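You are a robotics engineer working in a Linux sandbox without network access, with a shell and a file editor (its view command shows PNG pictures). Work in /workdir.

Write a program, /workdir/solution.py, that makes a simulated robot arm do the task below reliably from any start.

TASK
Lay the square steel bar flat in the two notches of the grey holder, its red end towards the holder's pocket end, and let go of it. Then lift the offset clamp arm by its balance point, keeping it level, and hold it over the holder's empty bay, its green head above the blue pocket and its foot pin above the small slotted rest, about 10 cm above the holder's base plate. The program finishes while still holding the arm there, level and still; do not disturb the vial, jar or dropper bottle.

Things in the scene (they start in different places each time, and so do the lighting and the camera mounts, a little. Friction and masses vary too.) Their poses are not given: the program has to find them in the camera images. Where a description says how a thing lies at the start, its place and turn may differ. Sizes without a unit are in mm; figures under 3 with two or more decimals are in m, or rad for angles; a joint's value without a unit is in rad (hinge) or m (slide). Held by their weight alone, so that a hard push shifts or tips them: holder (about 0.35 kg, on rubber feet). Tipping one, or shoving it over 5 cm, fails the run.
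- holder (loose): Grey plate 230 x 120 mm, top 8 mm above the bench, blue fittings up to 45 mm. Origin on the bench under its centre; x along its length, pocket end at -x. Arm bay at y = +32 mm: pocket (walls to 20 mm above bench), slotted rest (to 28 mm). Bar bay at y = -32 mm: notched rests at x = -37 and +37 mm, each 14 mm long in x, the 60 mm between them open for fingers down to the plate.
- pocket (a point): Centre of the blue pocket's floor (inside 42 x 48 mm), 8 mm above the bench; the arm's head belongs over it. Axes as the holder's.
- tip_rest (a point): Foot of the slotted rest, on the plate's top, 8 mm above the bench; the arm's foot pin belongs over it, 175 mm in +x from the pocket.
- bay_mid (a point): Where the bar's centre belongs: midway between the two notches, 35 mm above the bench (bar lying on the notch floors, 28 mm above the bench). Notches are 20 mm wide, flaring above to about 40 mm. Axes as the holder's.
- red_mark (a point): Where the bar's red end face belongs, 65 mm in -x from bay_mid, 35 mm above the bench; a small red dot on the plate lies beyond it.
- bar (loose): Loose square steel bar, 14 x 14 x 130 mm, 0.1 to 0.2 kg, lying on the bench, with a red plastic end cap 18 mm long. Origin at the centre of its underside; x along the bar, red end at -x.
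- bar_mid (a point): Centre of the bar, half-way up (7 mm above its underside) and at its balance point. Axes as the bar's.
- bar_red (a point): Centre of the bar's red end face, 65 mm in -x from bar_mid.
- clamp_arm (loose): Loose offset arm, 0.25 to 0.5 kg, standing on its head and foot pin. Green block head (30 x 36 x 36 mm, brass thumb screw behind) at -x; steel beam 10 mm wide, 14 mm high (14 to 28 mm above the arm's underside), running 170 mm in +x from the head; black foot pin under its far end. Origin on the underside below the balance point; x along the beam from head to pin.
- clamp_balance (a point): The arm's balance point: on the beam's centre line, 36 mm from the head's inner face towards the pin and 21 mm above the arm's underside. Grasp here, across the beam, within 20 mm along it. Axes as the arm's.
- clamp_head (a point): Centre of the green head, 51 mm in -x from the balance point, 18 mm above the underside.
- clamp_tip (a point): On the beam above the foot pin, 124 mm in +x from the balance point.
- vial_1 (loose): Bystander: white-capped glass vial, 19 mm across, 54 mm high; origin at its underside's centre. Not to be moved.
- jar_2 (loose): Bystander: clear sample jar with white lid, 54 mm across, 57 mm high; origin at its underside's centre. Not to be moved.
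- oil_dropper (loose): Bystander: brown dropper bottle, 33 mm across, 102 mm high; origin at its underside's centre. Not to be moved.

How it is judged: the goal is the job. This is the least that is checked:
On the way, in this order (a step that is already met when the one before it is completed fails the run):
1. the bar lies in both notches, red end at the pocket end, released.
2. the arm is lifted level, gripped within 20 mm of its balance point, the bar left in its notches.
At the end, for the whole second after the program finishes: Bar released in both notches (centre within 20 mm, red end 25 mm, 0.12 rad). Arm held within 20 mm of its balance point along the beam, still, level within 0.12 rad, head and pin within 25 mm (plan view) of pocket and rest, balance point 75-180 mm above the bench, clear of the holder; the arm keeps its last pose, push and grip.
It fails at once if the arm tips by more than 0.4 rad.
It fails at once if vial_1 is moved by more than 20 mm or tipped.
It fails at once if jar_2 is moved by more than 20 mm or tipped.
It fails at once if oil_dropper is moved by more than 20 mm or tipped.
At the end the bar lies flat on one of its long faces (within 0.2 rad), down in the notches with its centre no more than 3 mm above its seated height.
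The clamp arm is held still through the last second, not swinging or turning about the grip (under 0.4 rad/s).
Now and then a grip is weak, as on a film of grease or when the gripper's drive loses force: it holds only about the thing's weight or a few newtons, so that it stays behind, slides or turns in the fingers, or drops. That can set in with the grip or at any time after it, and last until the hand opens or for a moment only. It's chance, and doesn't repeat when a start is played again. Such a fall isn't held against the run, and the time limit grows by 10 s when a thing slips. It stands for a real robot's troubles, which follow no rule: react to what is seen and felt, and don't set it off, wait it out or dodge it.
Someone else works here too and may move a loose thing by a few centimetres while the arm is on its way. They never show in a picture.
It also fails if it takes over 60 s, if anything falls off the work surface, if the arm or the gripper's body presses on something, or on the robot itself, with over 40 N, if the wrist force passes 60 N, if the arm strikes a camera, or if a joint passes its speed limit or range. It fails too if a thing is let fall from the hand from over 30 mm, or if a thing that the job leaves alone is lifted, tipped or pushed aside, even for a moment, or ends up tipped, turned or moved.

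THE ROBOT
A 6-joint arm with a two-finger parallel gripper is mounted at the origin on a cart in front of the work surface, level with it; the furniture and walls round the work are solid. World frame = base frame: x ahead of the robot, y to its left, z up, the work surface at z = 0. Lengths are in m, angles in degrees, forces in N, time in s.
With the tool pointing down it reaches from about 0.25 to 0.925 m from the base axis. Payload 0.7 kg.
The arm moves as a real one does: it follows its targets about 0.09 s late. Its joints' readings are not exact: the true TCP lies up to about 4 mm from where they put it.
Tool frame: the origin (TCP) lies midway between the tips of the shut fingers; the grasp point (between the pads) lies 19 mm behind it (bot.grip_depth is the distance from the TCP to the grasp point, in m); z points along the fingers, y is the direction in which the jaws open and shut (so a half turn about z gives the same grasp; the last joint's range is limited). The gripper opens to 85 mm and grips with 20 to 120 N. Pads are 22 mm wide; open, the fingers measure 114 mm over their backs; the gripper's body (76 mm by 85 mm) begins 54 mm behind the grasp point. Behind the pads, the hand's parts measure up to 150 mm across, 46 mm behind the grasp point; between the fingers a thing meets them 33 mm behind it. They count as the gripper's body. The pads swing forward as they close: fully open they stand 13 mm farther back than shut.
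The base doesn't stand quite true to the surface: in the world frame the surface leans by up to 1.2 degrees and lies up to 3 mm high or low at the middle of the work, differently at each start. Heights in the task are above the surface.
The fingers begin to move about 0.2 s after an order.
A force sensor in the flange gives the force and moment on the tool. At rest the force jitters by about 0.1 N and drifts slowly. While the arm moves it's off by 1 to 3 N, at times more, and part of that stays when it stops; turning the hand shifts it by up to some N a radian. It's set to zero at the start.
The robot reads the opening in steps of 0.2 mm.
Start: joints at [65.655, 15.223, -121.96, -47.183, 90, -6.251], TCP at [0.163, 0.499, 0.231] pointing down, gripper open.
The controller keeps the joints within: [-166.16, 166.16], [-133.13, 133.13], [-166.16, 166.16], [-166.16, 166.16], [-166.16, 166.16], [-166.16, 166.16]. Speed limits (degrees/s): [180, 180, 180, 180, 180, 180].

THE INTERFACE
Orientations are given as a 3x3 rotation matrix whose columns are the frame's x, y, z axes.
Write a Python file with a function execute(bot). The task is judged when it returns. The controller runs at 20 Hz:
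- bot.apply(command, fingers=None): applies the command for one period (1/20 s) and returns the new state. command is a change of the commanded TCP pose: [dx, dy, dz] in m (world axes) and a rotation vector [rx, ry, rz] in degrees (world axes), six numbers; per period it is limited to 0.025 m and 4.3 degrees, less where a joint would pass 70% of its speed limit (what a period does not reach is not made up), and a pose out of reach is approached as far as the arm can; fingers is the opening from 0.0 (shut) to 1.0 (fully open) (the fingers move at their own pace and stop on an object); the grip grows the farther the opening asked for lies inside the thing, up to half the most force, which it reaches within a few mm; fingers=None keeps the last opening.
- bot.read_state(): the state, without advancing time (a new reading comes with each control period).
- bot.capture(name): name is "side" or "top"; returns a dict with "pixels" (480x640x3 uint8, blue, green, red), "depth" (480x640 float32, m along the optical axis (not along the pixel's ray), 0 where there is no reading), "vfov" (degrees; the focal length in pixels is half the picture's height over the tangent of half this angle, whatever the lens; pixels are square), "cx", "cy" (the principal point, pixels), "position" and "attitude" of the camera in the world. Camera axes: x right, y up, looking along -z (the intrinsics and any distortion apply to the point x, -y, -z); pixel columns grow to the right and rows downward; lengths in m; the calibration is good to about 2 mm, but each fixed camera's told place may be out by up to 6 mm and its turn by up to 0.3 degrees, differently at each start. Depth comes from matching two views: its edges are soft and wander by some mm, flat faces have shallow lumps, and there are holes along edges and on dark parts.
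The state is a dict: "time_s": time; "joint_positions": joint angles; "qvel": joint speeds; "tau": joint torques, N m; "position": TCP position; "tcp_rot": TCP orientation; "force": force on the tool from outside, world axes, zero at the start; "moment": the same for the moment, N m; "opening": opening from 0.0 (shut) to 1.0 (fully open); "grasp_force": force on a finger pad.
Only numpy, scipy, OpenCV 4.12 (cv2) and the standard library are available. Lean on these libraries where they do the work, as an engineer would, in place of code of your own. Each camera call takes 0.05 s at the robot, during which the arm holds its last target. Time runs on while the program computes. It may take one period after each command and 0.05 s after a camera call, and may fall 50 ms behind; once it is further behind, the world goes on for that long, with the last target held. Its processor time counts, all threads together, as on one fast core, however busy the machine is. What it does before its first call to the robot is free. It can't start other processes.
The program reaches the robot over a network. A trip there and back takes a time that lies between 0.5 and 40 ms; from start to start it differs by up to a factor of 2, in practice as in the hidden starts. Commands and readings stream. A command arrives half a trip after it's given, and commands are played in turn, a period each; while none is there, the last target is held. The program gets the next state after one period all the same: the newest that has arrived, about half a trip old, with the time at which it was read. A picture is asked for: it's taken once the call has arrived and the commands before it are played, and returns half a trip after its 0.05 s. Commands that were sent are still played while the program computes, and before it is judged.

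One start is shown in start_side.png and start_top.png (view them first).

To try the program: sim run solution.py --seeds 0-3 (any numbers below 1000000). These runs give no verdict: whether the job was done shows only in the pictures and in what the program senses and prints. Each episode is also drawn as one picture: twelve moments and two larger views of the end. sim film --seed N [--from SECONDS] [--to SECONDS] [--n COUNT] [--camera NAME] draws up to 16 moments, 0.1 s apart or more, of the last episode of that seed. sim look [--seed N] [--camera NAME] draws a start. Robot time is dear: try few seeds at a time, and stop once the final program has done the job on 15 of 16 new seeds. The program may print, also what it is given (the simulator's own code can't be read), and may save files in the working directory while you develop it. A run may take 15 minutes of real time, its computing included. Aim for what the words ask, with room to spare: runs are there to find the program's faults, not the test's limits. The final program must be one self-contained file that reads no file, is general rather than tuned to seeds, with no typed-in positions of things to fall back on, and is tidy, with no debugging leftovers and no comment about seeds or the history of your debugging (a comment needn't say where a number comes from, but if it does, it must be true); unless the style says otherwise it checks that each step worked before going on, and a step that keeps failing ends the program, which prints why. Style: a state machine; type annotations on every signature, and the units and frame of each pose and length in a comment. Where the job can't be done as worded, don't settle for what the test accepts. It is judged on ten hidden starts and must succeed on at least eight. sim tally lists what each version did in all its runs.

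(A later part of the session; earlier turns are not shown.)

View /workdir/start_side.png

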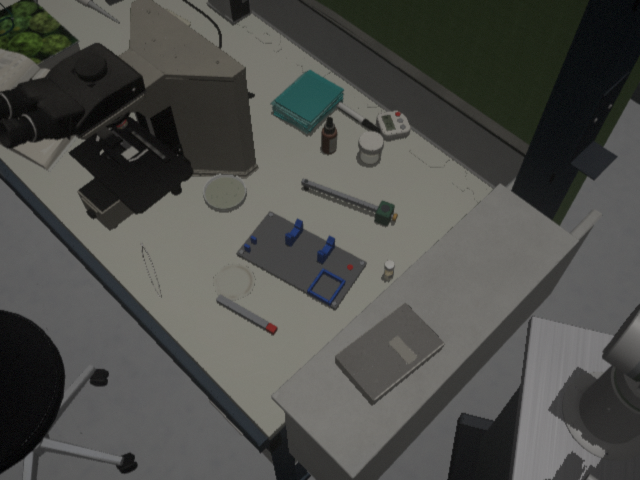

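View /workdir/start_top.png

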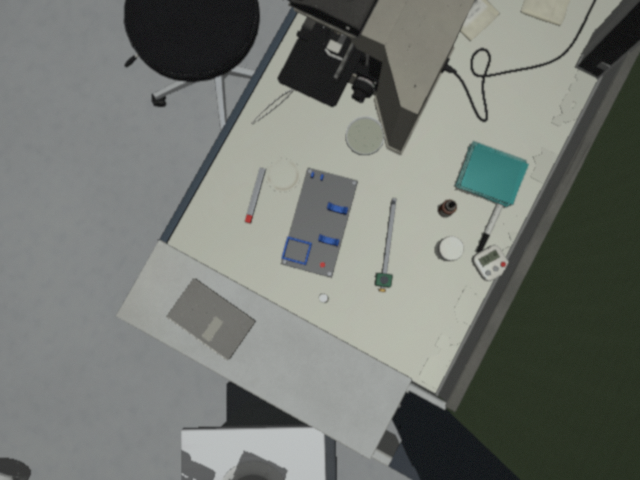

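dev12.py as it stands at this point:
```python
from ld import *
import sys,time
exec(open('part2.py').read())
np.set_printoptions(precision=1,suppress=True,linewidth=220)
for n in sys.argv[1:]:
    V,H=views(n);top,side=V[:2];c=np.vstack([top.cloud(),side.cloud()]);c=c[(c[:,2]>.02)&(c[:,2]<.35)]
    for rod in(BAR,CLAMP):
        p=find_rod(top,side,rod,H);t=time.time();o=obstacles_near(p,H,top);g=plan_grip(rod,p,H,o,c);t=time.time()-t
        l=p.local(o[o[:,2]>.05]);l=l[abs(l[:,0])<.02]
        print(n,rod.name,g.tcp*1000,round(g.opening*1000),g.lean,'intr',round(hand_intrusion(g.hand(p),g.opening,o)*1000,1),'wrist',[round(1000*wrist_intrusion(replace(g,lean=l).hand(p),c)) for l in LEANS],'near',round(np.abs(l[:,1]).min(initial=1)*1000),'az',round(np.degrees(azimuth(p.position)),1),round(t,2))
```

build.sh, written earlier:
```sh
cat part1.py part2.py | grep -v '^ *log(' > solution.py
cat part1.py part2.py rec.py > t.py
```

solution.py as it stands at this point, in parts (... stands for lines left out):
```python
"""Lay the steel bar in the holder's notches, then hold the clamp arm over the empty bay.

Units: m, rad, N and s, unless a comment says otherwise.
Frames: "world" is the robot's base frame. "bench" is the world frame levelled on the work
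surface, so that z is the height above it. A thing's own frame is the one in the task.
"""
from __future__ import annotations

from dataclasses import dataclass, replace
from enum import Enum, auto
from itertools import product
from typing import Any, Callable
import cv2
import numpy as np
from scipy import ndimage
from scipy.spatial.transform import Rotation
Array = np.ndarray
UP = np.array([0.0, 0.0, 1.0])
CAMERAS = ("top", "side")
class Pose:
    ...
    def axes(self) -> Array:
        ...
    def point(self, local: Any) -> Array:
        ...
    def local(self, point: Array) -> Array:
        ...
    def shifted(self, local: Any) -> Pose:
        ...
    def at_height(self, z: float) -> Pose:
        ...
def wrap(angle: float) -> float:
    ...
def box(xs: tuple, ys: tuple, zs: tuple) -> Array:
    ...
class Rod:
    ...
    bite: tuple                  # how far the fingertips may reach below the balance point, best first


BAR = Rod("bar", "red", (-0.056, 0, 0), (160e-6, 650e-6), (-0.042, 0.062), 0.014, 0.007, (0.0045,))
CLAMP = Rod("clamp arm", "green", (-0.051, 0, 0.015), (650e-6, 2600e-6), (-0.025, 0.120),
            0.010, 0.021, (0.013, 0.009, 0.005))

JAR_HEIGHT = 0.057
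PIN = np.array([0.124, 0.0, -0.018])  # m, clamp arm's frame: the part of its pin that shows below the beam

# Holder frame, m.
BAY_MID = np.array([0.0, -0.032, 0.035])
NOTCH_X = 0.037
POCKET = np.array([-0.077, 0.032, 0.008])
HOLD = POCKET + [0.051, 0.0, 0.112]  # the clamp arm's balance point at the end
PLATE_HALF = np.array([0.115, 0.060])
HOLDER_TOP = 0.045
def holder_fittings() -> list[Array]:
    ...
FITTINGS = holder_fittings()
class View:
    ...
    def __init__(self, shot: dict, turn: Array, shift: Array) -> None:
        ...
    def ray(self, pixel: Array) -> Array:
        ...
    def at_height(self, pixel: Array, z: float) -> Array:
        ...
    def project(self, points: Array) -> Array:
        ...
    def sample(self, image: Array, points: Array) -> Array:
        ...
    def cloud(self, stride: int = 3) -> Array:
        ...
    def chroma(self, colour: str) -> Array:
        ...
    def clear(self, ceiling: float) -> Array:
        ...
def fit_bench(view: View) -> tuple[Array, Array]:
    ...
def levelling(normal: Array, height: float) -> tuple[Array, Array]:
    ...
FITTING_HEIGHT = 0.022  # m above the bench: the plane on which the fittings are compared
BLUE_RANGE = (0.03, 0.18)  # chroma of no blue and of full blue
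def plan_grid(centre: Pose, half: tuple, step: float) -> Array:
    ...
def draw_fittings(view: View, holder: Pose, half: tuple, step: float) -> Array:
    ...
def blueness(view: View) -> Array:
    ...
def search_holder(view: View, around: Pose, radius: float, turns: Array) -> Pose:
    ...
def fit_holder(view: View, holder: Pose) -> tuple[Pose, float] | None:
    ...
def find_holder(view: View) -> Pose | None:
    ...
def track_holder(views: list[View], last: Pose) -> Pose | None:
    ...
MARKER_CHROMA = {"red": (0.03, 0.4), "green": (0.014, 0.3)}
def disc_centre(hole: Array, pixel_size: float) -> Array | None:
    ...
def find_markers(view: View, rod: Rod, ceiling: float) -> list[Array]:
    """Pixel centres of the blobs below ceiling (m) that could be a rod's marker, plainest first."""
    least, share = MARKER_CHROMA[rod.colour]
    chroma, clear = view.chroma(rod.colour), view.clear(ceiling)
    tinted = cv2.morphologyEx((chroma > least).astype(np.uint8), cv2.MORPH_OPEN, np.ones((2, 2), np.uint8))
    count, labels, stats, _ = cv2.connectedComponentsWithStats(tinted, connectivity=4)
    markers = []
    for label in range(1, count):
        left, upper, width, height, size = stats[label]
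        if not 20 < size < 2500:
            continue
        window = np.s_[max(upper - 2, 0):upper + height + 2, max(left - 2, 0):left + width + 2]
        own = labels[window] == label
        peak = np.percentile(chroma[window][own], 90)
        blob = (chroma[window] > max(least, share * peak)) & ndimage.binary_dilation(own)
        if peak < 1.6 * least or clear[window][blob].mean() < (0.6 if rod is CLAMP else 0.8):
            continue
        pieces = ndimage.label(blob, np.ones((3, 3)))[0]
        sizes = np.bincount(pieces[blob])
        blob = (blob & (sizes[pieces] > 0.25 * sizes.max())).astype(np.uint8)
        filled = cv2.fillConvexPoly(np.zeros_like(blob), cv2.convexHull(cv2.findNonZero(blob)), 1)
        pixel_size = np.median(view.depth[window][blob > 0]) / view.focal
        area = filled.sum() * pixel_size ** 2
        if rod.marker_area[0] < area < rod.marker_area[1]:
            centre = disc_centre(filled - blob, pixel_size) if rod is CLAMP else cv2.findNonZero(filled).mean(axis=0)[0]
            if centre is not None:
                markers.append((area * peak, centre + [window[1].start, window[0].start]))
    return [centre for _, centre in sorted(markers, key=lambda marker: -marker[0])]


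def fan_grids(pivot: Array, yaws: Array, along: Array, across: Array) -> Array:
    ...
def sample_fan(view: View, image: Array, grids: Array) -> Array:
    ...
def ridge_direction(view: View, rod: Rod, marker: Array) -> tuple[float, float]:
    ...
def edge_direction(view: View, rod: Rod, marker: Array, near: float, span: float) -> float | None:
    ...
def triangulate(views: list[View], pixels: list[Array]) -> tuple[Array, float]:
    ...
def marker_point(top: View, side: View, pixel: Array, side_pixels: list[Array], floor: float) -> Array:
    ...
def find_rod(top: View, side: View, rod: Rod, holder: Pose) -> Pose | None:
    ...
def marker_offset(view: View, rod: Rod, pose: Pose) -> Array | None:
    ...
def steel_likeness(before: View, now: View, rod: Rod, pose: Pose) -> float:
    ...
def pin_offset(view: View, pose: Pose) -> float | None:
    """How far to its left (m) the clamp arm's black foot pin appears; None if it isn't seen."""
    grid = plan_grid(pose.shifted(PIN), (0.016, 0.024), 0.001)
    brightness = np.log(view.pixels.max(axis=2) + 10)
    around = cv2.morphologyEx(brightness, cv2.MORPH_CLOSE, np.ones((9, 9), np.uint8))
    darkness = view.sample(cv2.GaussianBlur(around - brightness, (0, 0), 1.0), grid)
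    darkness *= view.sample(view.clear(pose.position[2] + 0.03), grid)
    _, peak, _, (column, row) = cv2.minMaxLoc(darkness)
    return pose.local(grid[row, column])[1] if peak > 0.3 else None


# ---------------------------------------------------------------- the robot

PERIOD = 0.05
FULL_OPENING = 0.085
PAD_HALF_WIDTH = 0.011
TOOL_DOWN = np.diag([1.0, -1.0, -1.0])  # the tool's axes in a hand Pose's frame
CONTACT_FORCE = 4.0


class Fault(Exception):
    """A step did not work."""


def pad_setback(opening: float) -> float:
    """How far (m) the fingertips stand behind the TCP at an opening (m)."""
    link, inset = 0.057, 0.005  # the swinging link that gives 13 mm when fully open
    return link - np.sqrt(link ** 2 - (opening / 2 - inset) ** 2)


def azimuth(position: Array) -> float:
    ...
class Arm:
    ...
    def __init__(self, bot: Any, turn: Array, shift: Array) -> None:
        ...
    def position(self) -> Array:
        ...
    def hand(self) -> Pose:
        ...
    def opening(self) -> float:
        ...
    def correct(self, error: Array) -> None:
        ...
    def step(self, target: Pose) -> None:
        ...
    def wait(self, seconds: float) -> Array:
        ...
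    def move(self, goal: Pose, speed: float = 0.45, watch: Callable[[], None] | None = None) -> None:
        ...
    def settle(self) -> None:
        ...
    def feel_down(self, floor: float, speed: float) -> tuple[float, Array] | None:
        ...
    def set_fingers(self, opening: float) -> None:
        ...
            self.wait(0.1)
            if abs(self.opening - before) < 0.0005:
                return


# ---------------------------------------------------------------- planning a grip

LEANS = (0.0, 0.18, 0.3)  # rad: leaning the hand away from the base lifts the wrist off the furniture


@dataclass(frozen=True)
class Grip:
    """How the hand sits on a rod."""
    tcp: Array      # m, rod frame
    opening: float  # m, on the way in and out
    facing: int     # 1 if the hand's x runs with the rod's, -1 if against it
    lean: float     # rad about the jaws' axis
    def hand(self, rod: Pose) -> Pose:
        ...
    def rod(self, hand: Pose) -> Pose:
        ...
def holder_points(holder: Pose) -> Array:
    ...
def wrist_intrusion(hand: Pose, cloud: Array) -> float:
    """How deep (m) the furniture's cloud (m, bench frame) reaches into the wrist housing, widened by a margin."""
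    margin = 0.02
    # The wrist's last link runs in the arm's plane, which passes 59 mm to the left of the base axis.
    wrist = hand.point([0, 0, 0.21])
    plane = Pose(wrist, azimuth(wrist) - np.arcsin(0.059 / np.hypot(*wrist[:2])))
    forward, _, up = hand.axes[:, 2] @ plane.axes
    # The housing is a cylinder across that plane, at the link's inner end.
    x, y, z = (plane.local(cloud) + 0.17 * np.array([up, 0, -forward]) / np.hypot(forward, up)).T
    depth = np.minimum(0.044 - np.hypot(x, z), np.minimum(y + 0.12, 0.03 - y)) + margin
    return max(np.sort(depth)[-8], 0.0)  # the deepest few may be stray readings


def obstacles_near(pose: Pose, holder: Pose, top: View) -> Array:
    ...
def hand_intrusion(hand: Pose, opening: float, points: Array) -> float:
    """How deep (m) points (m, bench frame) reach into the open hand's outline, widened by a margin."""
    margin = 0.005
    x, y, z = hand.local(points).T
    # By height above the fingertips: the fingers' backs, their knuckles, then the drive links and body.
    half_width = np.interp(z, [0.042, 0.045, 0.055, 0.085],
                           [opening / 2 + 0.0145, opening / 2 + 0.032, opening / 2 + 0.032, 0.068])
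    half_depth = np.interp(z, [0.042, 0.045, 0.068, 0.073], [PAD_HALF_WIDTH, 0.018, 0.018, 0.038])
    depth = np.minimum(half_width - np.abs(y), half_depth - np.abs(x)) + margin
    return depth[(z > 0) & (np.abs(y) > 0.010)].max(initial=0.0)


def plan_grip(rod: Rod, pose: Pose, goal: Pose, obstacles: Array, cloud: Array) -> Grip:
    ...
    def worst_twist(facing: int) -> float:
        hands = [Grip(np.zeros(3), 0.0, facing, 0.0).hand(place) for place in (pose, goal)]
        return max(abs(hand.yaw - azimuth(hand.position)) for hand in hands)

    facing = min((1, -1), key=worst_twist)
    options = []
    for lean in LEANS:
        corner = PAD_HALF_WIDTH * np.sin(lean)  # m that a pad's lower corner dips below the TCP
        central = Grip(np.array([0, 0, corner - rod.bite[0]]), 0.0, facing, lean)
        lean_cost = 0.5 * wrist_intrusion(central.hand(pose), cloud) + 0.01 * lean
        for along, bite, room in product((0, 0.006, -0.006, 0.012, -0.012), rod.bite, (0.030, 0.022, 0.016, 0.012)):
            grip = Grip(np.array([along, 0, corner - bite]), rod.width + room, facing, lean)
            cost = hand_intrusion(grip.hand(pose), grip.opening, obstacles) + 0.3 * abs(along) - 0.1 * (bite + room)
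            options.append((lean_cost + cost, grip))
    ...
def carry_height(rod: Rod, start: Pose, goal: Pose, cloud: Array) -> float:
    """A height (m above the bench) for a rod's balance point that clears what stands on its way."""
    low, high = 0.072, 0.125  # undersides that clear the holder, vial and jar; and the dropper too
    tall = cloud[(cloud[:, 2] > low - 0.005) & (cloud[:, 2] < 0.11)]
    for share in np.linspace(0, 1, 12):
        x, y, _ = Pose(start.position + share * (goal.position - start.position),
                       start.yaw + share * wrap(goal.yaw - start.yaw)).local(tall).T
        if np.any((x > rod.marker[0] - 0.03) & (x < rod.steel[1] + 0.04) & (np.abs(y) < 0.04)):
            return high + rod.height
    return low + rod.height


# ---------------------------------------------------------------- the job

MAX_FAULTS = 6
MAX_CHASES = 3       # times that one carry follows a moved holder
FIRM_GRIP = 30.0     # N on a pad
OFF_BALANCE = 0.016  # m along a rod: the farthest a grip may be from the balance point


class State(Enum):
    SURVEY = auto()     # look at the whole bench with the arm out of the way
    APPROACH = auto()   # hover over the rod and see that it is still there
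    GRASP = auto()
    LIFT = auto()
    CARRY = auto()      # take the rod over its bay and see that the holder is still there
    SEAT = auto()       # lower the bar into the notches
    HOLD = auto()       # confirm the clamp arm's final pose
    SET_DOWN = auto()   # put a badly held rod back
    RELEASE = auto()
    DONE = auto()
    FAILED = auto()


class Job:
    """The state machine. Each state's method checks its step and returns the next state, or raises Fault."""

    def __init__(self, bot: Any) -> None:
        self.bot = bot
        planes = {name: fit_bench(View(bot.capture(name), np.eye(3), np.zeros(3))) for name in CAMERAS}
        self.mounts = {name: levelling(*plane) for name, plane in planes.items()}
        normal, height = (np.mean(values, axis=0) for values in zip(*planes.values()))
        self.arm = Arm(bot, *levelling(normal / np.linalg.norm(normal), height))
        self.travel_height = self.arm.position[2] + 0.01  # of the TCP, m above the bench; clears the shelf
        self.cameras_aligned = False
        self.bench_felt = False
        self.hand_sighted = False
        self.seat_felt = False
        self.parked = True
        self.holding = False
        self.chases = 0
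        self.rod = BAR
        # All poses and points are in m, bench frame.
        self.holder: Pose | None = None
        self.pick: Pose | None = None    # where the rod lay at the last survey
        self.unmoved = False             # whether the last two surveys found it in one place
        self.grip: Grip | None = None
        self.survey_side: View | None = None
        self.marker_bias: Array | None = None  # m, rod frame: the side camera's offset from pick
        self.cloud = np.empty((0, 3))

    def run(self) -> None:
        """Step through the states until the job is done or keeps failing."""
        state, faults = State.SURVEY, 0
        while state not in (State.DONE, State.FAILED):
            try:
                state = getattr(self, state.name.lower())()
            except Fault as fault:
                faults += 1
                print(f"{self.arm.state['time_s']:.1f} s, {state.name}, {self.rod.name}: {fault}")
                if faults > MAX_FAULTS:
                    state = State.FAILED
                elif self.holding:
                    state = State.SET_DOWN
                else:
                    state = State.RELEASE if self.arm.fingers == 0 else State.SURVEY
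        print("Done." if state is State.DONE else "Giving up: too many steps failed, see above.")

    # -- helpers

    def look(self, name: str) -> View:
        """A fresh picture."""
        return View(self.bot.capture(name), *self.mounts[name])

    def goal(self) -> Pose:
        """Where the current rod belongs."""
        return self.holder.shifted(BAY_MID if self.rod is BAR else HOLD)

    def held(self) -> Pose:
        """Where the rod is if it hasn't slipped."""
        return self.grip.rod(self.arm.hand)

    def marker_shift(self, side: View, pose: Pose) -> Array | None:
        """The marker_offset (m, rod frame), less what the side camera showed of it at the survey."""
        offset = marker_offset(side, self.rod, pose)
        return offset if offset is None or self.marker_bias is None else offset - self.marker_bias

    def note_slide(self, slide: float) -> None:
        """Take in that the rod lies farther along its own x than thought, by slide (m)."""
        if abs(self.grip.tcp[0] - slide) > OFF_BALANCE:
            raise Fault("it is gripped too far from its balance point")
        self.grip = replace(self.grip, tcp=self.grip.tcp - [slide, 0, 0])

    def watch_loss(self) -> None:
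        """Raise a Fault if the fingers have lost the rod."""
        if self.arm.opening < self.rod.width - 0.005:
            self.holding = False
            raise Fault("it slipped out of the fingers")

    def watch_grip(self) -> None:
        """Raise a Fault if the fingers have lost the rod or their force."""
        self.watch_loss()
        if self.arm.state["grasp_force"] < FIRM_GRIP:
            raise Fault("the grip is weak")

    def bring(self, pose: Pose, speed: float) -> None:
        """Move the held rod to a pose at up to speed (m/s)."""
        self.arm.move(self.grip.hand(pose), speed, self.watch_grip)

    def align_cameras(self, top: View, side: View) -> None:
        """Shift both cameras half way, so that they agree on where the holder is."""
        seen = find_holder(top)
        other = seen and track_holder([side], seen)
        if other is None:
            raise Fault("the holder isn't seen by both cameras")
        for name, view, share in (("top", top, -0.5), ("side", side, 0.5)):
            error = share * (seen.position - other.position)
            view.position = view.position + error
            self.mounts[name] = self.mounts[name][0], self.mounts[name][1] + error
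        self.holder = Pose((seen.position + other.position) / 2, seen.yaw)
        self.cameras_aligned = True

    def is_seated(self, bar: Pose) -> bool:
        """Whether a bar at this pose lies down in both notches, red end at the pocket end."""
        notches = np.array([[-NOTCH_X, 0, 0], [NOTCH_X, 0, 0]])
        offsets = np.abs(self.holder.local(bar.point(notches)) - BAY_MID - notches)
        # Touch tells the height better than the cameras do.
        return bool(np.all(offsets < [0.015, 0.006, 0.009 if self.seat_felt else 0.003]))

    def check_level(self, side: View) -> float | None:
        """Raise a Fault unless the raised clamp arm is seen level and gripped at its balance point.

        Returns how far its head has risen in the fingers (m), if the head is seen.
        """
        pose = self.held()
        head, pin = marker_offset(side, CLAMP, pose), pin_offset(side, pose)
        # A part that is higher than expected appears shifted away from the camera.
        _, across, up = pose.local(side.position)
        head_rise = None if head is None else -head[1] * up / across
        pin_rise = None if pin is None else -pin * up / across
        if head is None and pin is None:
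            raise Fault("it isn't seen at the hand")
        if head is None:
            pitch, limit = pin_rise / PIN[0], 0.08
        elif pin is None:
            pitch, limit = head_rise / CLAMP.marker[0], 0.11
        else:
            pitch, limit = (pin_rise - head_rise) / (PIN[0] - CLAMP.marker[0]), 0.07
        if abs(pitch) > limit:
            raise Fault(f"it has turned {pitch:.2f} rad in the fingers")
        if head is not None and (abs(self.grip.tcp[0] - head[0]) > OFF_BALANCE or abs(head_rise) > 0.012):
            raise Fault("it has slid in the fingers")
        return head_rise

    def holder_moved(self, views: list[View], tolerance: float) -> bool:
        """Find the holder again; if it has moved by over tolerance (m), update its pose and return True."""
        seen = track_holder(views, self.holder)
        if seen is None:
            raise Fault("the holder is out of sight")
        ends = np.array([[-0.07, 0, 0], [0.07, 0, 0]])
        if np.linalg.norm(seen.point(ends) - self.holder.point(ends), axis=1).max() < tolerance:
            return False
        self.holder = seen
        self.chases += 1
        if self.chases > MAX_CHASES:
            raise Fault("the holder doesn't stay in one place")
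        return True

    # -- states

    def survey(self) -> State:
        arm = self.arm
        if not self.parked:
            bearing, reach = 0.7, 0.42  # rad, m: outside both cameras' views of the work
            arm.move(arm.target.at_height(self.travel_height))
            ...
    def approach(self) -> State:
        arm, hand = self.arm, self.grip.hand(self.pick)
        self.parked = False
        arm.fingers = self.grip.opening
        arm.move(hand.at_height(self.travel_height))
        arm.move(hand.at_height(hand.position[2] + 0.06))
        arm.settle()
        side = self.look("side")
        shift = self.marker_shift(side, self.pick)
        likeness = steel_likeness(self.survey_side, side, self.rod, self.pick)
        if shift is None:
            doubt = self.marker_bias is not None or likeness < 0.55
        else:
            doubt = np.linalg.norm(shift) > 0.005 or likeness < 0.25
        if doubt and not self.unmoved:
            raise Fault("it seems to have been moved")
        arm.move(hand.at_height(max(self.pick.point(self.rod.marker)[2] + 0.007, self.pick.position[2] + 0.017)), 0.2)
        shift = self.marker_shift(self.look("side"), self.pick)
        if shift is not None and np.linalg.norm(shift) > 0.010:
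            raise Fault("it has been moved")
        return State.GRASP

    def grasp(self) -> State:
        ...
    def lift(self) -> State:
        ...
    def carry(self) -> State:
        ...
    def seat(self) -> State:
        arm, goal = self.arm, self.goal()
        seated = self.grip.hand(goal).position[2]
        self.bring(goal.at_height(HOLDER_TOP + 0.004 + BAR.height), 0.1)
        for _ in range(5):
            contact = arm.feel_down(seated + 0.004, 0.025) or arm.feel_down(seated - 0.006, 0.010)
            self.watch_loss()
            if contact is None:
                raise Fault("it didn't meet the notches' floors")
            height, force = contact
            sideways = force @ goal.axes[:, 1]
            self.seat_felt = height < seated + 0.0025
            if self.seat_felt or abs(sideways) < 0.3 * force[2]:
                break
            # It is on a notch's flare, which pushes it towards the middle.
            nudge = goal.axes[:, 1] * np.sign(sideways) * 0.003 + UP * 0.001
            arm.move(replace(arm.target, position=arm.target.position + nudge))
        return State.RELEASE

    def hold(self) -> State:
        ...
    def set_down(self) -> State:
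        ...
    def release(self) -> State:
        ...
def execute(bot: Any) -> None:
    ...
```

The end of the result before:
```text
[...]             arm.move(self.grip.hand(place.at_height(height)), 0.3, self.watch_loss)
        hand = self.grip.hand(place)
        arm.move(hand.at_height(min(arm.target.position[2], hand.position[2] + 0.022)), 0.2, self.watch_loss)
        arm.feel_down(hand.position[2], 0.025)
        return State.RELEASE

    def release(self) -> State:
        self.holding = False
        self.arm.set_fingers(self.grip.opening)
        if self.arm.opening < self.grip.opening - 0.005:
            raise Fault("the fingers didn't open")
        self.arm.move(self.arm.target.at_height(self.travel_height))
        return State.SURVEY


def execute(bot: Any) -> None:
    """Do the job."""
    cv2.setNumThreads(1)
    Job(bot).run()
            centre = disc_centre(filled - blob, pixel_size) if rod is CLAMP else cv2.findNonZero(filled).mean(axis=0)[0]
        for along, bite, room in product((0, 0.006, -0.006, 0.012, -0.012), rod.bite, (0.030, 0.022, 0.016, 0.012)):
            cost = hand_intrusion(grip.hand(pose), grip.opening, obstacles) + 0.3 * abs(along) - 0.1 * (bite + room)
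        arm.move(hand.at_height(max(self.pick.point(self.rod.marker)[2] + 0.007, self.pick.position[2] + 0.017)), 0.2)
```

```bash
cd /workdir; python3 - <<'E'
s=open('part2.py').read()
def rep(a,b):
    global s
    assert a in s,a
    s=s.replace(a,b)
rep("np.interp(z, [0.042, 0.045, 0.055, 0.085]","np.interp(z, [0.045, 0.047, 0.055, 0.085]")
rep("np.interp(z, [0.042, 0.045, 0.068, 0.073]","np.interp(z, [0.045, 0.047, 0.068, 0.073]")
rep("link, inset = 0.057, 0.005  # the swinging link that gives 13 mm when fully open","link, inset = 0.057, 0.006  # m: a swinging link that gives 13 mm when fully open")
rep("product((0, 0.006, -0.006, 0.012, -0.012), rod.bite, (0.030, 0.022, 0.016, 0.012))","product(GRIP_PLACES, rod.bite, GRIP_ROOMS)")
rep('''            cost = hand_intrusion(grip.hand(pose), grip.opening, obstacles) + 0.3 * abs(along) - 0.1 * (bite + room)
            options.append((lean_cost + cost, grip))''','''            compromise = lean_cost + 0.3 * abs(along) - 0.1 * (bite + room)
            options.append((compromise + hand_intrusion(grip.hand(pose), grip.opening, obstacles), grip))''')
rep("lifts the wrist off the furniture\n","lifts the wrist off the furniture\nGRIP_PLACES = (0.0, 0.006, -0.006, 0.012, -0.012)  # m along a rod from its balance point\nGRIP_ROOMS = (0.030, 0.022, 0.016, 0.012)          # m by which the open jaws are wider than the rod\n")
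rep("        arm.move(hand.at_height(max(self.pick.point(self.rod.marker)[2] + 0.007, self.pick.position[2] + 0.017)), 0.2)\n",
"        just_above = max(self.pick.point(self.rod.marker)[2] + 0.007, self.pick.position[2] + 0.017)\n        arm.move(hand.at_height(just_above), 0.2)\n")
rep('''            arm.move(replace(arm.target, position=arm.target.position + nudge))
''','''            arm.move(replace(arm.target, position=arm.target.position + nudge))
        if height > seated + 0.012:
            raise Fault("it came down on top of the rests")
''')
rep('''class State(Enum):
    SURVEY = auto()     # look at the whole bench with the arm out of the way
    APPROACH = auto()   # hover over the rod and see that it is still there
    GRASP = auto()
    LIFT = auto()
    CARRY = auto()      # take the rod over its bay and see that the holder is still there
    SEAT = auto()       # lower the bar into the notches
    HOLD = auto()       # confirm the clamp arm's final pose
    SET_DOWN = auto()   # put a badly held rod back
''','''class State(Enum):
    """The job's states; each but the last two is carried out by the Job method of the same name."""
    SURVEY = auto()
    APPROACH = auto()
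    GRASP = auto()
    LIFT = auto()
    CARRY = auto()
    SEAT = auto()
    HOLD = auto()
    SET_DOWN = auto()
''')
for n,d in dict(survey="Look at the whole bench with the arm out of the way, and choose the rod to fetch and its grip.",
 approach="Come down over the rod, seeing on the way that it is still there.",
 grasp="Put the fingers round the rod and close them. The first time, feel for the bench's true height.",
 lift="Raise the rod straight up to its carrying height.",
 carry="Take the rod over its bay. For the bar, sight both it and the holder again before it goes in.",
 seat="Lower the bar until it is felt on the notches' floors.",
 hold="Confirm that the clamp arm is over its bay, level and still, and the bar in its notches.",
 set_down="Put a badly held rod back where it lay or, if the grip is failing, on the nearer safe place.",
 release="Let go and withdraw upwards; the next survey checks the result.").items():
    rep(f"    def {n}(self) -> State:\n",f'    def {n}(self) -> State:\n        """{d}"""\n')
rep("    # -- states\n","    # -- states (heights in m above the bench, offsets in m in the rod's frame, speeds in m/s)\n")
rep('''        self.cameras_aligned = False
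        self.bench_felt = False
        self.hand_sighted = False
        self.seat_felt = False
        self.parked = True
''','''        self.cameras_aligned = False
        self.bench_felt = False    # the hand's height has been corrected by touch
        self.hand_sighted = False  # its place has been corrected against the cameras
        self.seat_felt = False     # the bar was felt on the notches' floors
        self.parked = True         # the arm is out of the cameras' way
''')
rep('''PERIOD = 0.05
FULL_OPENING = 0.085
PAD_HALF_WIDTH = 0.011
''','''PERIOD = 0.05           # s
FULL_OPENING = 0.085    # m
PAD_HALF_WIDTH = 0.011  # m
CONTACT_FORCE = 4.0     # N
''')
rep("Pose's frame\nCONTACT_FORCE = 4.0\n","Pose's frame\n")
rep("    margin = 0.02\n","    margin = 0.02  # m\n");rep("    margin = 0.005\n","    margin = 0.005  # m\n")
rep("low, high = 0.072, 0.125  # undersides that","low, high = 0.072, 0.125  # m: undersides that")
rep("ends = np.array([[-0.07, 0, 0], [0.07, 0, 0]])","ends = np.array([[-0.07, 0, 0], [0.07, 0, 0]])  # m, holder frame")
rep("[NOTCH_X, 0, 0]])\n","[NOTCH_X, 0, 0]])  # m, from the bar's or the bay's middle\n")
rep('''print("Done." if state is State.DONE else "Giving up: too many steps failed, see above.")''','''if state is State.DONE:
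            print("Done: the bar is in its notches and the clamp arm is held level over its bay.")
        else:
            print("Giving up: too many steps failed, for the reasons above.")''')
open('part2.py','w').write(s)
s=open('part1.py').read()
rep("            centre = disc_centre(filled - blob, pixel_size) if rod is CLAMP else cv2.findNonZero(filled).mean(axis=0)[0]\n","            centre = (disc_centre(filled - blob, pixel_size) if rod is CLAMP\n                      else cv2.findNonZero(filled).mean(axis=0)[0])\n")
rep('''    darkness *= view.sample(view.clear(pose.position[2] + 0.03), grid)
    _, peak, _, (column, row) = cv2.minMaxLoc(darkness)
    return pose.local(grid[row, column])[1] if peak > 0.3 else None''','''    clear = view.sample(view.clear(pose.position[2] + 0.03), grid)
    _, peak, _, (column, row) = cv2.minMaxLoc(darkness * clear)
    return pose.local(grid[row, column])[1] if peak > 0.3 and clear.mean() > 0.8 else None''')
rep("JAR_HEIGHT = 0.057\n","JAR_HEIGHT = 0.057  # m\n")
rep("surface, so that z is the height above it. A thing's own frame is the one in the task.","surface, so that z is the height above it; every Pose is in this frame. The holder's frame is\nthe one in the task. A rod's frame has the task's axes and its origin at the balance point.")
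open('part1.py','w').write(s)
E
sh build.sh; python3 dev12.py 6074 3916 2940 5326; sed -n '1,/^# ------.* the robot/p' solution.py; python3 -m pyflakes solution.py 2>/dev/null; grep -n 'log(' solution.py
```

```text
6074 bar [ 0.   0.  -4.5] 44 0.0 intr 0.0 wrist [0, 0, 0] near 1000 az -1.4 0.08
6074 clamp arm [ 0.   0.  -1.7] 32 0.3 intr 0.0 wrist [26, 9, 0] near 36 az -40.6 0.08
3916 bar [ 0.   0.  -4.5] 44 0.0 intr 0.0 wrist [0, 0, 0] near 1000 az -1.2 0.05
3916 clamp arm [ 0.  0. -3.] 40 0.18 intr 0.0 wrist [13, 0, 0] near 56 az -38.7 0.05
2940 bar [ 0.   0.  -2.5] 44 0.18 intr 0.0 wrist [23, 0, 0] near 1000 az 1.1 0.04
2940 clamp arm [  0.   0. -13.] 40 0.0 intr 0.0 wrist [0, 0, 0] near 1000 az -37.0 0.05
5326 bar [ 0.   0.  -4.5] 44 0.0 intr 0.0 wrist [0, 0, 0] near 1000 az -3.4 0.04
5326 clamp arm [ 0.  0. -9.] 40 0.0 intr 0.0 wrist [0, 0, 0] near 53 az -36.7 0.05
"""Lay the steel bar in the holder's notches, then hold the clamp arm over the empty bay.

Units: m, rad, N and s, unless a comment says otherwise.
Frames: "world" is the robot's base frame. "bench" is the world frame levelled on the work
surface, so that z is the height above it; every Pose is in this frame. The holder's frame is
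the one in the task. A rod's frame has the task's axes and its origin at the balance point.
"""
from __future__ import annotations

from dataclasses import dataclass, replace
from enum import Enum, auto
from itertools import product
from typing import Any, Callable

import cv2
import numpy as np
from scipy import ndimage
from scipy.spatial.transform import Rotation

Array = np.ndarray
UP = np.array([0.0, 0.0, 1.0])
CAMERAS = ("top", "side")


# ---------------------------------------------------------------- geometry

@dataclass(frozen=True)
class Pose:
    """A place and the direction of an x axis, with no roll about that axis."""
    position: Array     # m, bench frame
    yaw: float          # rad about bench z
    pitch: float = 0.0  # rad, positive when the +x end is the higher one

    @property
    def axes(self) -> Array:
        """The x, y and z axes as columns, bench frame."""
        return Rotation.from_euler("ZY", [self.yaw, -self.pitch]).as_matrix()

    def point(self, local: Any) -> Array:
        """Points in this pose's frame (m) -> bench frame (m)."""
        return self.position + np.asarray(local) @ self.axes.T

    def local(self, point: Array) -> Array:
        """Points in the bench frame (m) -> this pose's frame (m)."""
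        return (point - self.position) @ self.axes

    def shifted(self, local: Any) -> Pose:
        """This pose, moved by an offset in its own frame (m)."""
        return replace(self, position=self.point(local))

    def at_height(self, z: float) -> Pose:
        """This pose at another height above the bench (m)."""
        return replace(self, position=np.append(self.position[:2], z))


def wrap(angle: float) -> float:
    """The same angle within -pi..pi."""
    return (angle + np.pi) % (2 * np.pi) - np.pi


def box(xs: tuple, ys: tuple, zs: tuple) -> Array:
    """The corners (m) of a box whose bounds are given in mm."""
    return np.array([[x, y, z] for x in xs for y in ys for z in zs]) / 1000


# ---------------------------------------------------------------- the things

@dataclass(frozen=True)
class Rod:
    """The bar or the clamp arm. Its pose is that of its balance point; lengths in m, own frame."""
    name: str
    colour: str                  # of the marker, the coloured block at its -x end
    marker: tuple                # middle of the bar's cap, or of the disc on the clamp arm's head
    marker_area: tuple           # least and most area of the marker's outline, m^2
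    steel: tuple                 # x range of the bare steel
    width: float                 # across the steel
    height: float                # of the balance point above the underside
    bite: tuple                  # how far the fingertips may reach below the balance point, best first


BAR = Rod("bar", "red", (-0.056, 0, 0), (160e-6, 650e-6), (-0.042, 0.062), 0.014, 0.007, (0.0045,))
CLAMP = Rod("clamp arm", "green", (-0.051, 0, 0.015), (650e-6, 2600e-6), (-0.025, 0.120),
            0.010, 0.021, (0.013, 0.009, 0.005))

JAR_HEIGHT = 0.057  # m
PIN = np.array([0.124, 0.0, -0.018])  # m, clamp arm's frame: the part of its pin that shows below the beam

# Holder frame, m.
BAY_MID = np.array([0.0, -0.032, 0.035])
NOTCH_X = 0.037
POCKET = np.array([-0.077, 0.032, 0.008])
HOLD = POCKET + [0.051, 0.0, 0.112]  # the clamp arm's balance point at the end
PLATE_HALF = np.array([0.115, 0.060])
HOLDER_TOP = 0.045


def holder_fittings() -> list[Array]:
    """The blue fittings as convex pieces: corners in m, holder frame."""
    pieces = [box(xs, (4, 60), (8, 20)) for xs in ((-102, -98), (-56, -52))]
    pieces += [box((-98, -56), ys, (8, 20)) for ys in ((4, 8), (56, 60))]
    pieces += [box((93, 103), ys, (8, 28)) for ys in ((19, 23), (41, 45))]
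    for xs in ((-44, -30), (30, 44)):
        pieces.append(box(xs, (-53, -11), (8, 28)))
        pieces += [np.array([[x, -32 + side * y, z] for x in xs
                             for y, z in ((10, 28), (21, 28), (21, 45), (19, 45))]) / 1000
                   for side in (-1, 1)]
    return pieces


FITTINGS = holder_fittings()


# ---------------------------------------------------------------- cameras

class View:
    """One picture, with its camera placed in the bench frame."""

    def __init__(self, shot: dict, turn: Array, shift: Array) -> None:
        """turn (3x3) and shift (m) take the camera's told world pose into the bench frame."""
        self.position = turn @ shot["position"] + shift
        self.attitude = turn @ shot["attitude"]
        depth = shot["depth"]
        self.focal = depth.shape[0] / 2 / np.tan(np.radians(shot["vfov"]) / 2)  # pixels
        self.centre = np.array([shot["cx"], shot["cy"]])
        self.pixels = shot["pixels"].astype(np.float32)
        self.measured = depth > 0
        nearest = cv2.distanceTransformWithLabels((~self.measured).astype(np.uint8), cv2.DIST_L2, 3,
                                                  labelType=cv2.DIST_LABEL_PIXEL)[1]
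        self.depth = cv2.medianBlur(depth[self.measured][nearest - 1], 3)  # holes filled
        rows, columns = np.ogrid[:depth.shape[0], :depth.shape[1]]
        rise = ((columns - self.centre[0]) * self.attitude[2, 0] / self.focal
                - (rows - self.centre[1]) * self.attitude[2, 1] / self.focal - self.attitude[2, 2])
        self.height = (self.position[2] + self.depth * rise).astype(np.float32)  # m above the bench

    def ray(self, pixel: Array) -> Array:
        """Directions through pixels, bench frame, scaled to unit depth."""
        x, y = np.moveaxis((pixel - self.centre) / self.focal, -1, 0)
        return np.stack([x, -y, -np.ones_like(x)], -1) @ self.attitude.T

    def at_height(self, pixel: Array, z: float) -> Array:
        """The points (m, bench frame) at height z that pixels show."""
        ray = self.ray(pixel)
        return self.position + ray * (z - self.position[2]) / ray[..., 2:]

    def project(self, points: Array) -> Array:
        """Points (m, bench frame) -> pixels."""
        local = (points - self.position) @ self.attitude
        return self.centre + self.focal * local[..., :2] * [-1, 1] / local[..., 2:]

    def sample(self, image: Array, points: Array) -> Array:
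        """An image's values where it shows a 2D array of points (m, bench frame)."""
        return cv2.remap(image, self.project(points).astype(np.float32), None, cv2.INTER_LINEAR)

    def cloud(self, stride: int = 3) -> Array:
        """A point cloud (m, bench frame) from every stride-th row and column."""
        rows, columns = np.multiply(np.nonzero(self.measured[::stride, ::stride]), stride)
        return self.position + self.ray(np.stack([columns, rows], -1)) * self.depth[rows, columns, None]

    def chroma(self, colour: str) -> Array:
        """How far each pixel leans to a colour, whatever its brightness and the tint of the light."""
        blue, green, red = cv2.split(cv2.GaussianBlur(self.pixels, (0, 0), 0.7))
        if colour == "red":
            excess = np.minimum(red - green, red - 2 * green + blue)  # leaves out brass
        elif colour == "green":
            excess = green - (red + np.maximum(blue, red)) / 2
        else:
            excess = blue - np.maximum(green, red)
        chroma = excess / (blue + green + red + 15)
        tint = np.median(chroma[::4, ::4][np.abs(self.height[::4, ::4]) < 0.008])
        return chroma - max(float(tint), 0.0)

    def clear(self, ceiling: float) -> Array:
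        """1 at the pixels where nothing higher than ceiling (m above the bench) is in the way."""
        blocked = (self.height > ceiling).astype(np.uint8)
        blocked = cv2.morphologyEx(blocked, cv2.MORPH_OPEN, np.ones((3, 3), np.uint8))
        return 1 - cv2.dilate(blocked, np.ones((3, 3), np.uint8)).astype(np.float32)


def fit_bench(view: View) -> tuple[Array, Array]:
    """The work surface's unit normal and its height at x = y = 0 (m), in the view's frame."""
    points = view.cloud()
    reach = np.hypot(points[:, 0], points[:, 1])
    points = points[(reach > 0.3) & (reach < 0.925) & (np.abs(points[:, 2]) < 0.03)]
    design = np.column_stack([points[:, :2], np.ones(len(points))])
    inside = np.ones(len(points), bool)
    for band in (0.012, 0.007, 0.005, 0.004, 0.004, 0.004):
        plane = np.linalg.lstsq(design[inside], points[inside, 2], rcond=None)[0]
        inside = np.abs(design @ plane - points[:, 2]) < band
    normal = np.append(-plane[:2], 1.0)
    return normal / np.linalg.norm(normal), plane[2]


def levelling(normal: Array, height: float) -> tuple[Array, Array]:
    """The turn (3x3) and shift (m) that take a plane from fit_bench to z = 0."""
    turn = Rotation.align_vectors([UP], [normal])[0].as_matrix()
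    return turn, -turn @ UP * height


# ---------------------------------------------------------------- finding the holder

FITTING_HEIGHT = 0.022  # m above the bench: the plane on which the fittings are compared
BLUE_RANGE = (0.03, 0.18)  # chroma of no blue and of full blue


def plan_grid(centre: Pose, half: tuple, step: float) -> Array:
    """A grid of points (m, bench frame): columns along the pose's x, rows along its y."""
    x, y = np.meshgrid(*(np.arange(-round(h / step), round(h / step) + 1) * step for h in half))
    return centre.point(np.stack([x, y, np.zeros_like(x)], -1))


def draw_fittings(view: View, holder: Pose, half: tuple, step: float) -> Array:
    """The fittings as the camera would show them on the holder's plan_grid."""
    middle = np.round(np.array(half) / step)
    image = np.zeros((2 * middle[::-1].astype(int) + 1) * 3, np.float32)
    camera = holder.local(view.position)
    for piece in FITTINGS:
        flat = camera + (piece - camera) * (FITTING_HEIGHT - camera[2]) / (piece[:, 2:] - camera[2])
        corners = np.round(((flat[:, :2] / step + middle) * 3 + 1) * 16).astype(np.int32)
        cv2.fillConvexPoly(image, cv2.convexHull(corners), 1.0, shift=4)
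    return cv2.resize(image, None, fx=1 / 3, fy=1 / 3, interpolation=cv2.INTER_AREA)


def blueness(view: View) -> Array:
    """0..1: how much of each pixel is blue."""
    none, full = BLUE_RANGE
    return np.clip((view.chroma("blue") - none) / (full - none), 0, 1)


def search_holder(view: View, around: Pose, radius: float, turns: Array) -> Pose:
    """The best coarse match within radius (m) of a pose, over some turns from its yaw."""
    step, half = 0.004, (0.112, 0.072)
    blue = cv2.GaussianBlur(blueness(view) * (np.abs(view.height) < 0.07), (0, 0), 1.5)
    matches = []
    for turn in turns:
        guess = Pose(around.position, around.yaw + turn)
        grid = plan_grid(guess.at_height(FITTING_HEIGHT), np.add(half, radius), step)
        scores = cv2.matchTemplate(view.sample(blue, grid), draw_fittings(view, guess, half, step),
                                   cv2.TM_CCORR)
        _, score, _, cell = cv2.minMaxLoc(scores)
        offset = (np.array(cell) - (np.array(scores.shape[::-1]) - 1) / 2) * step
        matches.append((score, guess.shifted(np.append(offset, 0))))
    return max(matches, key=lambda match: match[0])[1]


def fit_holder(view: View, holder: Pose) -> tuple[Pose, float] | None:
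    """The holder's refined pose and the share of its fittings in sight; None if they don't match."""
    step, half = 0.0015, (0.125, 0.090)
    middle = np.round(np.array(half) / step)
    blue, clear = blueness(view), view.clear(0.06)
    for blur in (9, 5):
        grid = plan_grid(holder.at_height(FITTING_HEIGHT), half, step)
        model = draw_fittings(view, holder, half, step)
        seen = view.sample(clear, grid) > 0.99
        share = model[seen].sum() / model.sum()
        if share < 0.25:
            return None
        try:
            match, warp = cv2.findTransformECC(
                model, view.sample(blue, grid), np.eye(2, 3, dtype=np.float32), cv2.MOTION_EUCLIDEAN,
                (cv2.TERM_CRITERIA_COUNT | cv2.TERM_CRITERIA_EPS, 20, 1e-4), seen.astype(np.uint8), blur)
        except cv2.error:
            return None
        offset = (warp @ np.append(middle, 1) - middle) * step
        holder = Pose(holder.point(np.append(offset, 0)), holder.yaw + np.arctan2(warp[1, 0], warp[0, 0]))
    return (holder, share) if match > 0.72 else None


def find_holder(view: View) -> Pose | None:
    """The holder, anywhere on the bench."""
    density = cv2.GaussianBlur(blueness(view) ** 2 * (np.abs(view.height - 0.03) < 0.035), (0, 0), 20)
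    middle = view.at_height(np.array(cv2.minMaxLoc(density)[3]), 0.0)
    fit = fit_holder(view, search_holder(view, Pose(middle, 0.0), 0.09, np.radians(np.arange(-180, 180, 6))))
    return fit and fit[0]


def track_holder(views: list[View], last: Pose) -> Pose | None:
    """The holder near its last pose, from the view that shows most of it."""
    turns = np.radians(np.arange(-24, 25, 6))
    fits = [fit_holder(view, search_holder(view, last, 0.06, turns)) for view in views]
    return max(filter(None, fits), key=lambda fit: fit[1], default=(None, 0))[0]


# ---------------------------------------------------------------- finding the bar and the clamp arm

# By colour: the least chroma of a blob, and the share of its peak at which its outline is drawn.
MARKER_CHROMA = {"red": (0.03, 0.4), "green": (0.014, 0.3)}


def disc_centre(hole: Array, pixel_size: float) -> Array | None:
    """The pixel centre of the head's grey disc, from a mask of what isn't green inside its outline."""
    hole = cv2.morphologyEx(hole, cv2.MORPH_OPEN, cv2.getStructuringElement(cv2.MORPH_CROSS, (3, 3)))
    _, radius, _, (column, row) = cv2.minMaxLoc(cv2.distanceTransform(hole, cv2.DIST_L2, 5))
    if radius * pixel_size < 0.004:
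        return None
    _, labels, _, centres = cv2.connectedComponentsWithStats(hole, connectivity=4)
    return centres[labels[row, column]]


def find_markers(view: View, rod: Rod, ceiling: float) -> list[Array]:
    """Pixel centres of the blobs below ceiling (m) that could be a rod's marker, plainest first."""
    least, share = MARKER_CHROMA[rod.colour]
    chroma, clear = view.chroma(rod.colour), view.clear(ceiling)
    tinted = cv2.morphologyEx((chroma > least).astype(np.uint8), cv2.MORPH_OPEN, np.ones((2, 2), np.uint8))
    count, labels, stats, _ = cv2.connectedComponentsWithStats(tinted, connectivity=4)
    markers = []
    for label in range(1, count):
        left, upper, width, height, size = stats[label]
        if not 20 < size < 2500:
            continue
        window = np.s_[max(upper - 2, 0):upper + height + 2, max(left - 2, 0):left + width + 2]
        own = labels[window] == label
        peak = np.percentile(chroma[window][own], 90)
        blob = (chroma[window] > max(least, share * peak)) & ndimage.binary_dilation(own)
        if peak < 1.6 * least or clear[window][blob].mean() < (0.6 if rod is CLAMP else 0.8):
            continue
        pieces = ndimage.label(blob, np.ones((3, 3)))[0]
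        sizes = np.bincount(pieces[blob])
        blob = (blob & (sizes[pieces] > 0.25 * sizes.max())).astype(np.uint8)
        filled = cv2.fillConvexPoly(np.zeros_like(blob), cv2.convexHull(cv2.findNonZero(blob)), 1)
        pixel_size = np.median(view.depth[window][blob > 0]) / view.focal
        area = filled.sum() * pixel_size ** 2
        if rod.marker_area[0] < area < rod.marker_area[1]:
            centre = (disc_centre(filled - blob, pixel_size) if rod is CLAMP
                      else cv2.findNonZero(filled).mean(axis=0)[0])
            if centre is not None:
                markers.append((area * peak, centre + [window[1].start, window[0].start]))
    return [centre for _, centre in sorted(markers, key=lambda marker: -marker[0])]


def fan_grids(pivot: Array, yaws: Array, along: Array, across: Array) -> Array:
    """Level grids of points (m, bench frame) turned about a pivot, indexed by yaw, along and across."""
    cos, sin = np.cos(yaws)[:, None, None], np.sin(yaws)[:, None, None]
    x, y = along[:, None] * cos - across * sin, along[:, None] * sin + across * cos
    return pivot + np.stack([x, y, np.zeros_like(x)], -1)


def sample_fan(view: View, image: Array, grids: Array) -> Array:
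    """An image's values on fan_grids."""
    values = view.sample(image, grids.reshape(-1, *grids.shape[2:]))
    return values.reshape(*grids.shape[:2], *values.shape[1:])


def ridge_direction(view: View, rod: Rod, marker: Array) -> tuple[float, float]:
    """The yaw in which a ridge runs from a marker in the depth image, and its height (m)."""
    yaws = np.radians(np.arange(0, 360, 2.0))
    grids = fan_grids(marker, yaws, np.arange(*rod.steel, 0.003) - rod.marker[0],
                      np.array([-20, -16, -3, 0, 3, 16, 20]) / 1000)
    heights = sample_fan(view, view.height, grids)
    crest = np.median(heights[..., 2:5], axis=-1)
    sides = [np.median(crest - heights[..., side].min(axis=-1), axis=1) for side in ([0, 1], [5, 6])]
    ridge = ndimage.gaussian_filter1d(np.minimum(*sides), 1.0, mode="wrap")
    return wrap(yaws[ridge.argmax()]), ridge.max()


def edge_direction(view: View, rod: Rod, marker: Array, near: float, span: float) -> float | None:
    """The yaw, within span of near, in which the steel's edges run; None if it is hidden."""
    yaws = near + np.arange(-span, span, 0.006)
    middle = Pose(marker, near).point(np.array([np.mean(rod.steel), 0, 0]) - rod.marker)
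    across = np.arange(-0.022, 0.0221, 0.0012)
    grids = fan_grids(middle, yaws, np.arange(*rod.steel, 0.003) - np.mean(rod.steel), across)
    seen = view.sample(view.clear(marker[2] + 0.05), grids[len(yaws) // 2])[:, 8:-8].min(axis=1) > 0.99
    if seen.mean() < 0.6:
        return None
    brightness = np.log(view.pixels.sum(axis=2) + 30)
    slopes = np.tanh(np.diff(sample_fan(view, brightness, grids[:, seen]), axis=2) / 0.05).mean(axis=1)
    sharpness = slopes ** 2 @ np.hanning(len(across) - 1)
    return yaws[ndimage.gaussian_filter1d(sharpness, 2.0).argmax()]


def triangulate(views: list[View], pixels: list[Array]) -> tuple[Array, float]:
    """The point (m, bench frame) that two views show at these pixels, and the rays' gap (m)."""
    rays = [view.ray(pixel) for view, pixel in zip(views, pixels)]
    depths = np.linalg.lstsq(np.column_stack([rays[0], -rays[1]]),
                             views[1].position - views[0].position, rcond=None)[0]
    first, second = (view.position + depth * ray for view, depth, ray in zip(views, depths, rays))
    return (first + second) / 2, np.linalg.norm(first - second)


def marker_point(top: View, side: View, pixel: Array, side_pixels: list[Array], floor: float) -> Array:
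    """A marker's centre (m, bench frame): at height floor, unless it is plainly seen to be higher."""
    for other in side_pixels:
        point, gap = triangulate([top, side], [pixel, other])
        if gap < 0.005 and floor - 0.01 < point[2] < 0.09:
            return point if point[2] > floor + 0.004 else top.at_height(pixel, floor)
    height = top.height[round(pixel[1]), round(pixel[0])]
    return top.at_height(pixel, height if height > floor + 0.01 else floor)


def find_rod(top: View, side: View, rod: Rod, holder: Pose) -> Pose | None:
    """A rod's pose, flat on the bench or lying on the holder."""
    floor = rod.height + rod.marker[2]
    side_pixels = find_markers(side, rod, 0.1)
    for pixel in find_markers(top, rod, 0.1):
        marker = marker_point(top, side, pixel, side_pixels, floor)
        by_holder = np.all(np.abs(holder.local(marker)[:2]) < PLATE_HALF + 0.06)
        if marker[2] > floor + 0.022 and not by_holder:
            continue  # the top of a bottle
        yaw, ridge = ridge_direction(top, rod, marker)
        top_yaw = edge_direction(top, rod, marker, yaw, 0.15) if ridge > 0.004 else None
        if top_yaw is not None:
            break
    else:
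        return None

    pose = Pose(marker, top_yaw)
    spine = holder.local(pose.point(np.linspace(0, rod.steel[1] - rod.marker[0], 20)[:, None] * [1, 0, 0]))
    if not np.any(np.all(np.abs(spine[:, :2]) < PLATE_HALF + 0.008, axis=1)):
        return Pose(top.at_height(pixel, floor), top_yaw).shifted(-np.array(rod.marker))

    side_yaw = edge_direction(side, rod, marker, top_yaw, 0.3)
    if side_yaw is not None:
        # Each view puts the steel in a plane through its camera; the planes meet in its axis.
        normals = [np.cross(view.position - marker, Pose(marker, seen).axes[:, 0])
                   for view, seen in ((top, top_yaw), (side, side_yaw))]
        axis = np.cross(*normals)
        spread = np.linalg.norm(axis) / np.prod(np.linalg.norm(normals, axis=1))
        axis *= np.sign(axis @ pose.axes[:, 0]) / np.linalg.norm(axis)
        rise = max(axis[2], (floor - marker[2]) / (rod.steel[1] - rod.marker[0]))  # not into the bench
        if spread > 0.2 and abs(rise) > 0.04:
            pose = Pose(marker, np.arctan2(axis[1], axis[0]), np.arcsin(rise))
    return pose.shifted(-np.array(rod.marker))


def marker_offset(view: View, rod: Rod, pose: Pose) -> Array | None:
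    """Where a rod's marker appears, relative to where it should (m, rod frame); None if unseen."""
    marker = pose.point(rod.marker)
    offsets = [(view.at_height(pixel, marker[2]) - marker) @ pose.axes
               for pixel in find_markers(view, rod, marker[2] + 0.045)]
    return min((o for o in offsets if np.linalg.norm(o) < 0.08), key=np.linalg.norm, default=None)


def steel_likeness(before: View, now: View, rod: Rod, pose: Pose) -> float:
    """-1..1: how alike the steel's edges are in two pictures from one camera."""
    grid = plan_grid(pose.shifted([np.mean(rod.steel), 0, 0]), (np.ptp(rod.steel) / 2, 0.014), 0.002)
    ceiling = grid[..., 2].max() + 0.04
    seen = (before.sample(before.clear(ceiling), grid) * now.sample(now.clear(ceiling), grid))[1:] > 0.99
    first, second = (np.tanh(np.diff(np.log(view.sample(view.pixels, grid).sum(axis=2) + 30), axis=0)
                             / 0.1)[seen] for view in (before, now))
    return float(first @ second / (np.linalg.norm(first) * np.linalg.norm(second) + 1e-9))


def pin_offset(view: View, pose: Pose) -> float | None:
    """How far to its left (m) the clamp arm's black foot pin appears; None if it isn't seen."""
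    grid = plan_grid(pose.shifted(PIN), (0.016, 0.024), 0.001)
    brightness = np.log(view.pixels.max(axis=2) + 10)
    around = cv2.morphologyEx(brightness, cv2.MORPH_CLOSE, np.ones((9, 9), np.uint8))
    darkness = view.sample(cv2.GaussianBlur(around - brightness, (0, 0), 1.0), grid)
    clear = view.sample(view.clear(pose.position[2] + 0.03), grid)
    _, peak, _, (column, row) = cv2.minMaxLoc(darkness * clear)
    return pose.local(grid[row, column])[1] if peak > 0.3 and clear.mean() > 0.8 else None


# ---------------------------------------------------------------- the robot
364:    brightness = np.log(view.pixels.sum(axis=2) + 30)
437:    first, second = (np.tanh(np.diff(np.log(view.sample(view.pixels, grid).sum(axis=2) + 30), axis=0)
445:    brightness = np.log(view.pixels.max(axis=2) + 10)
```

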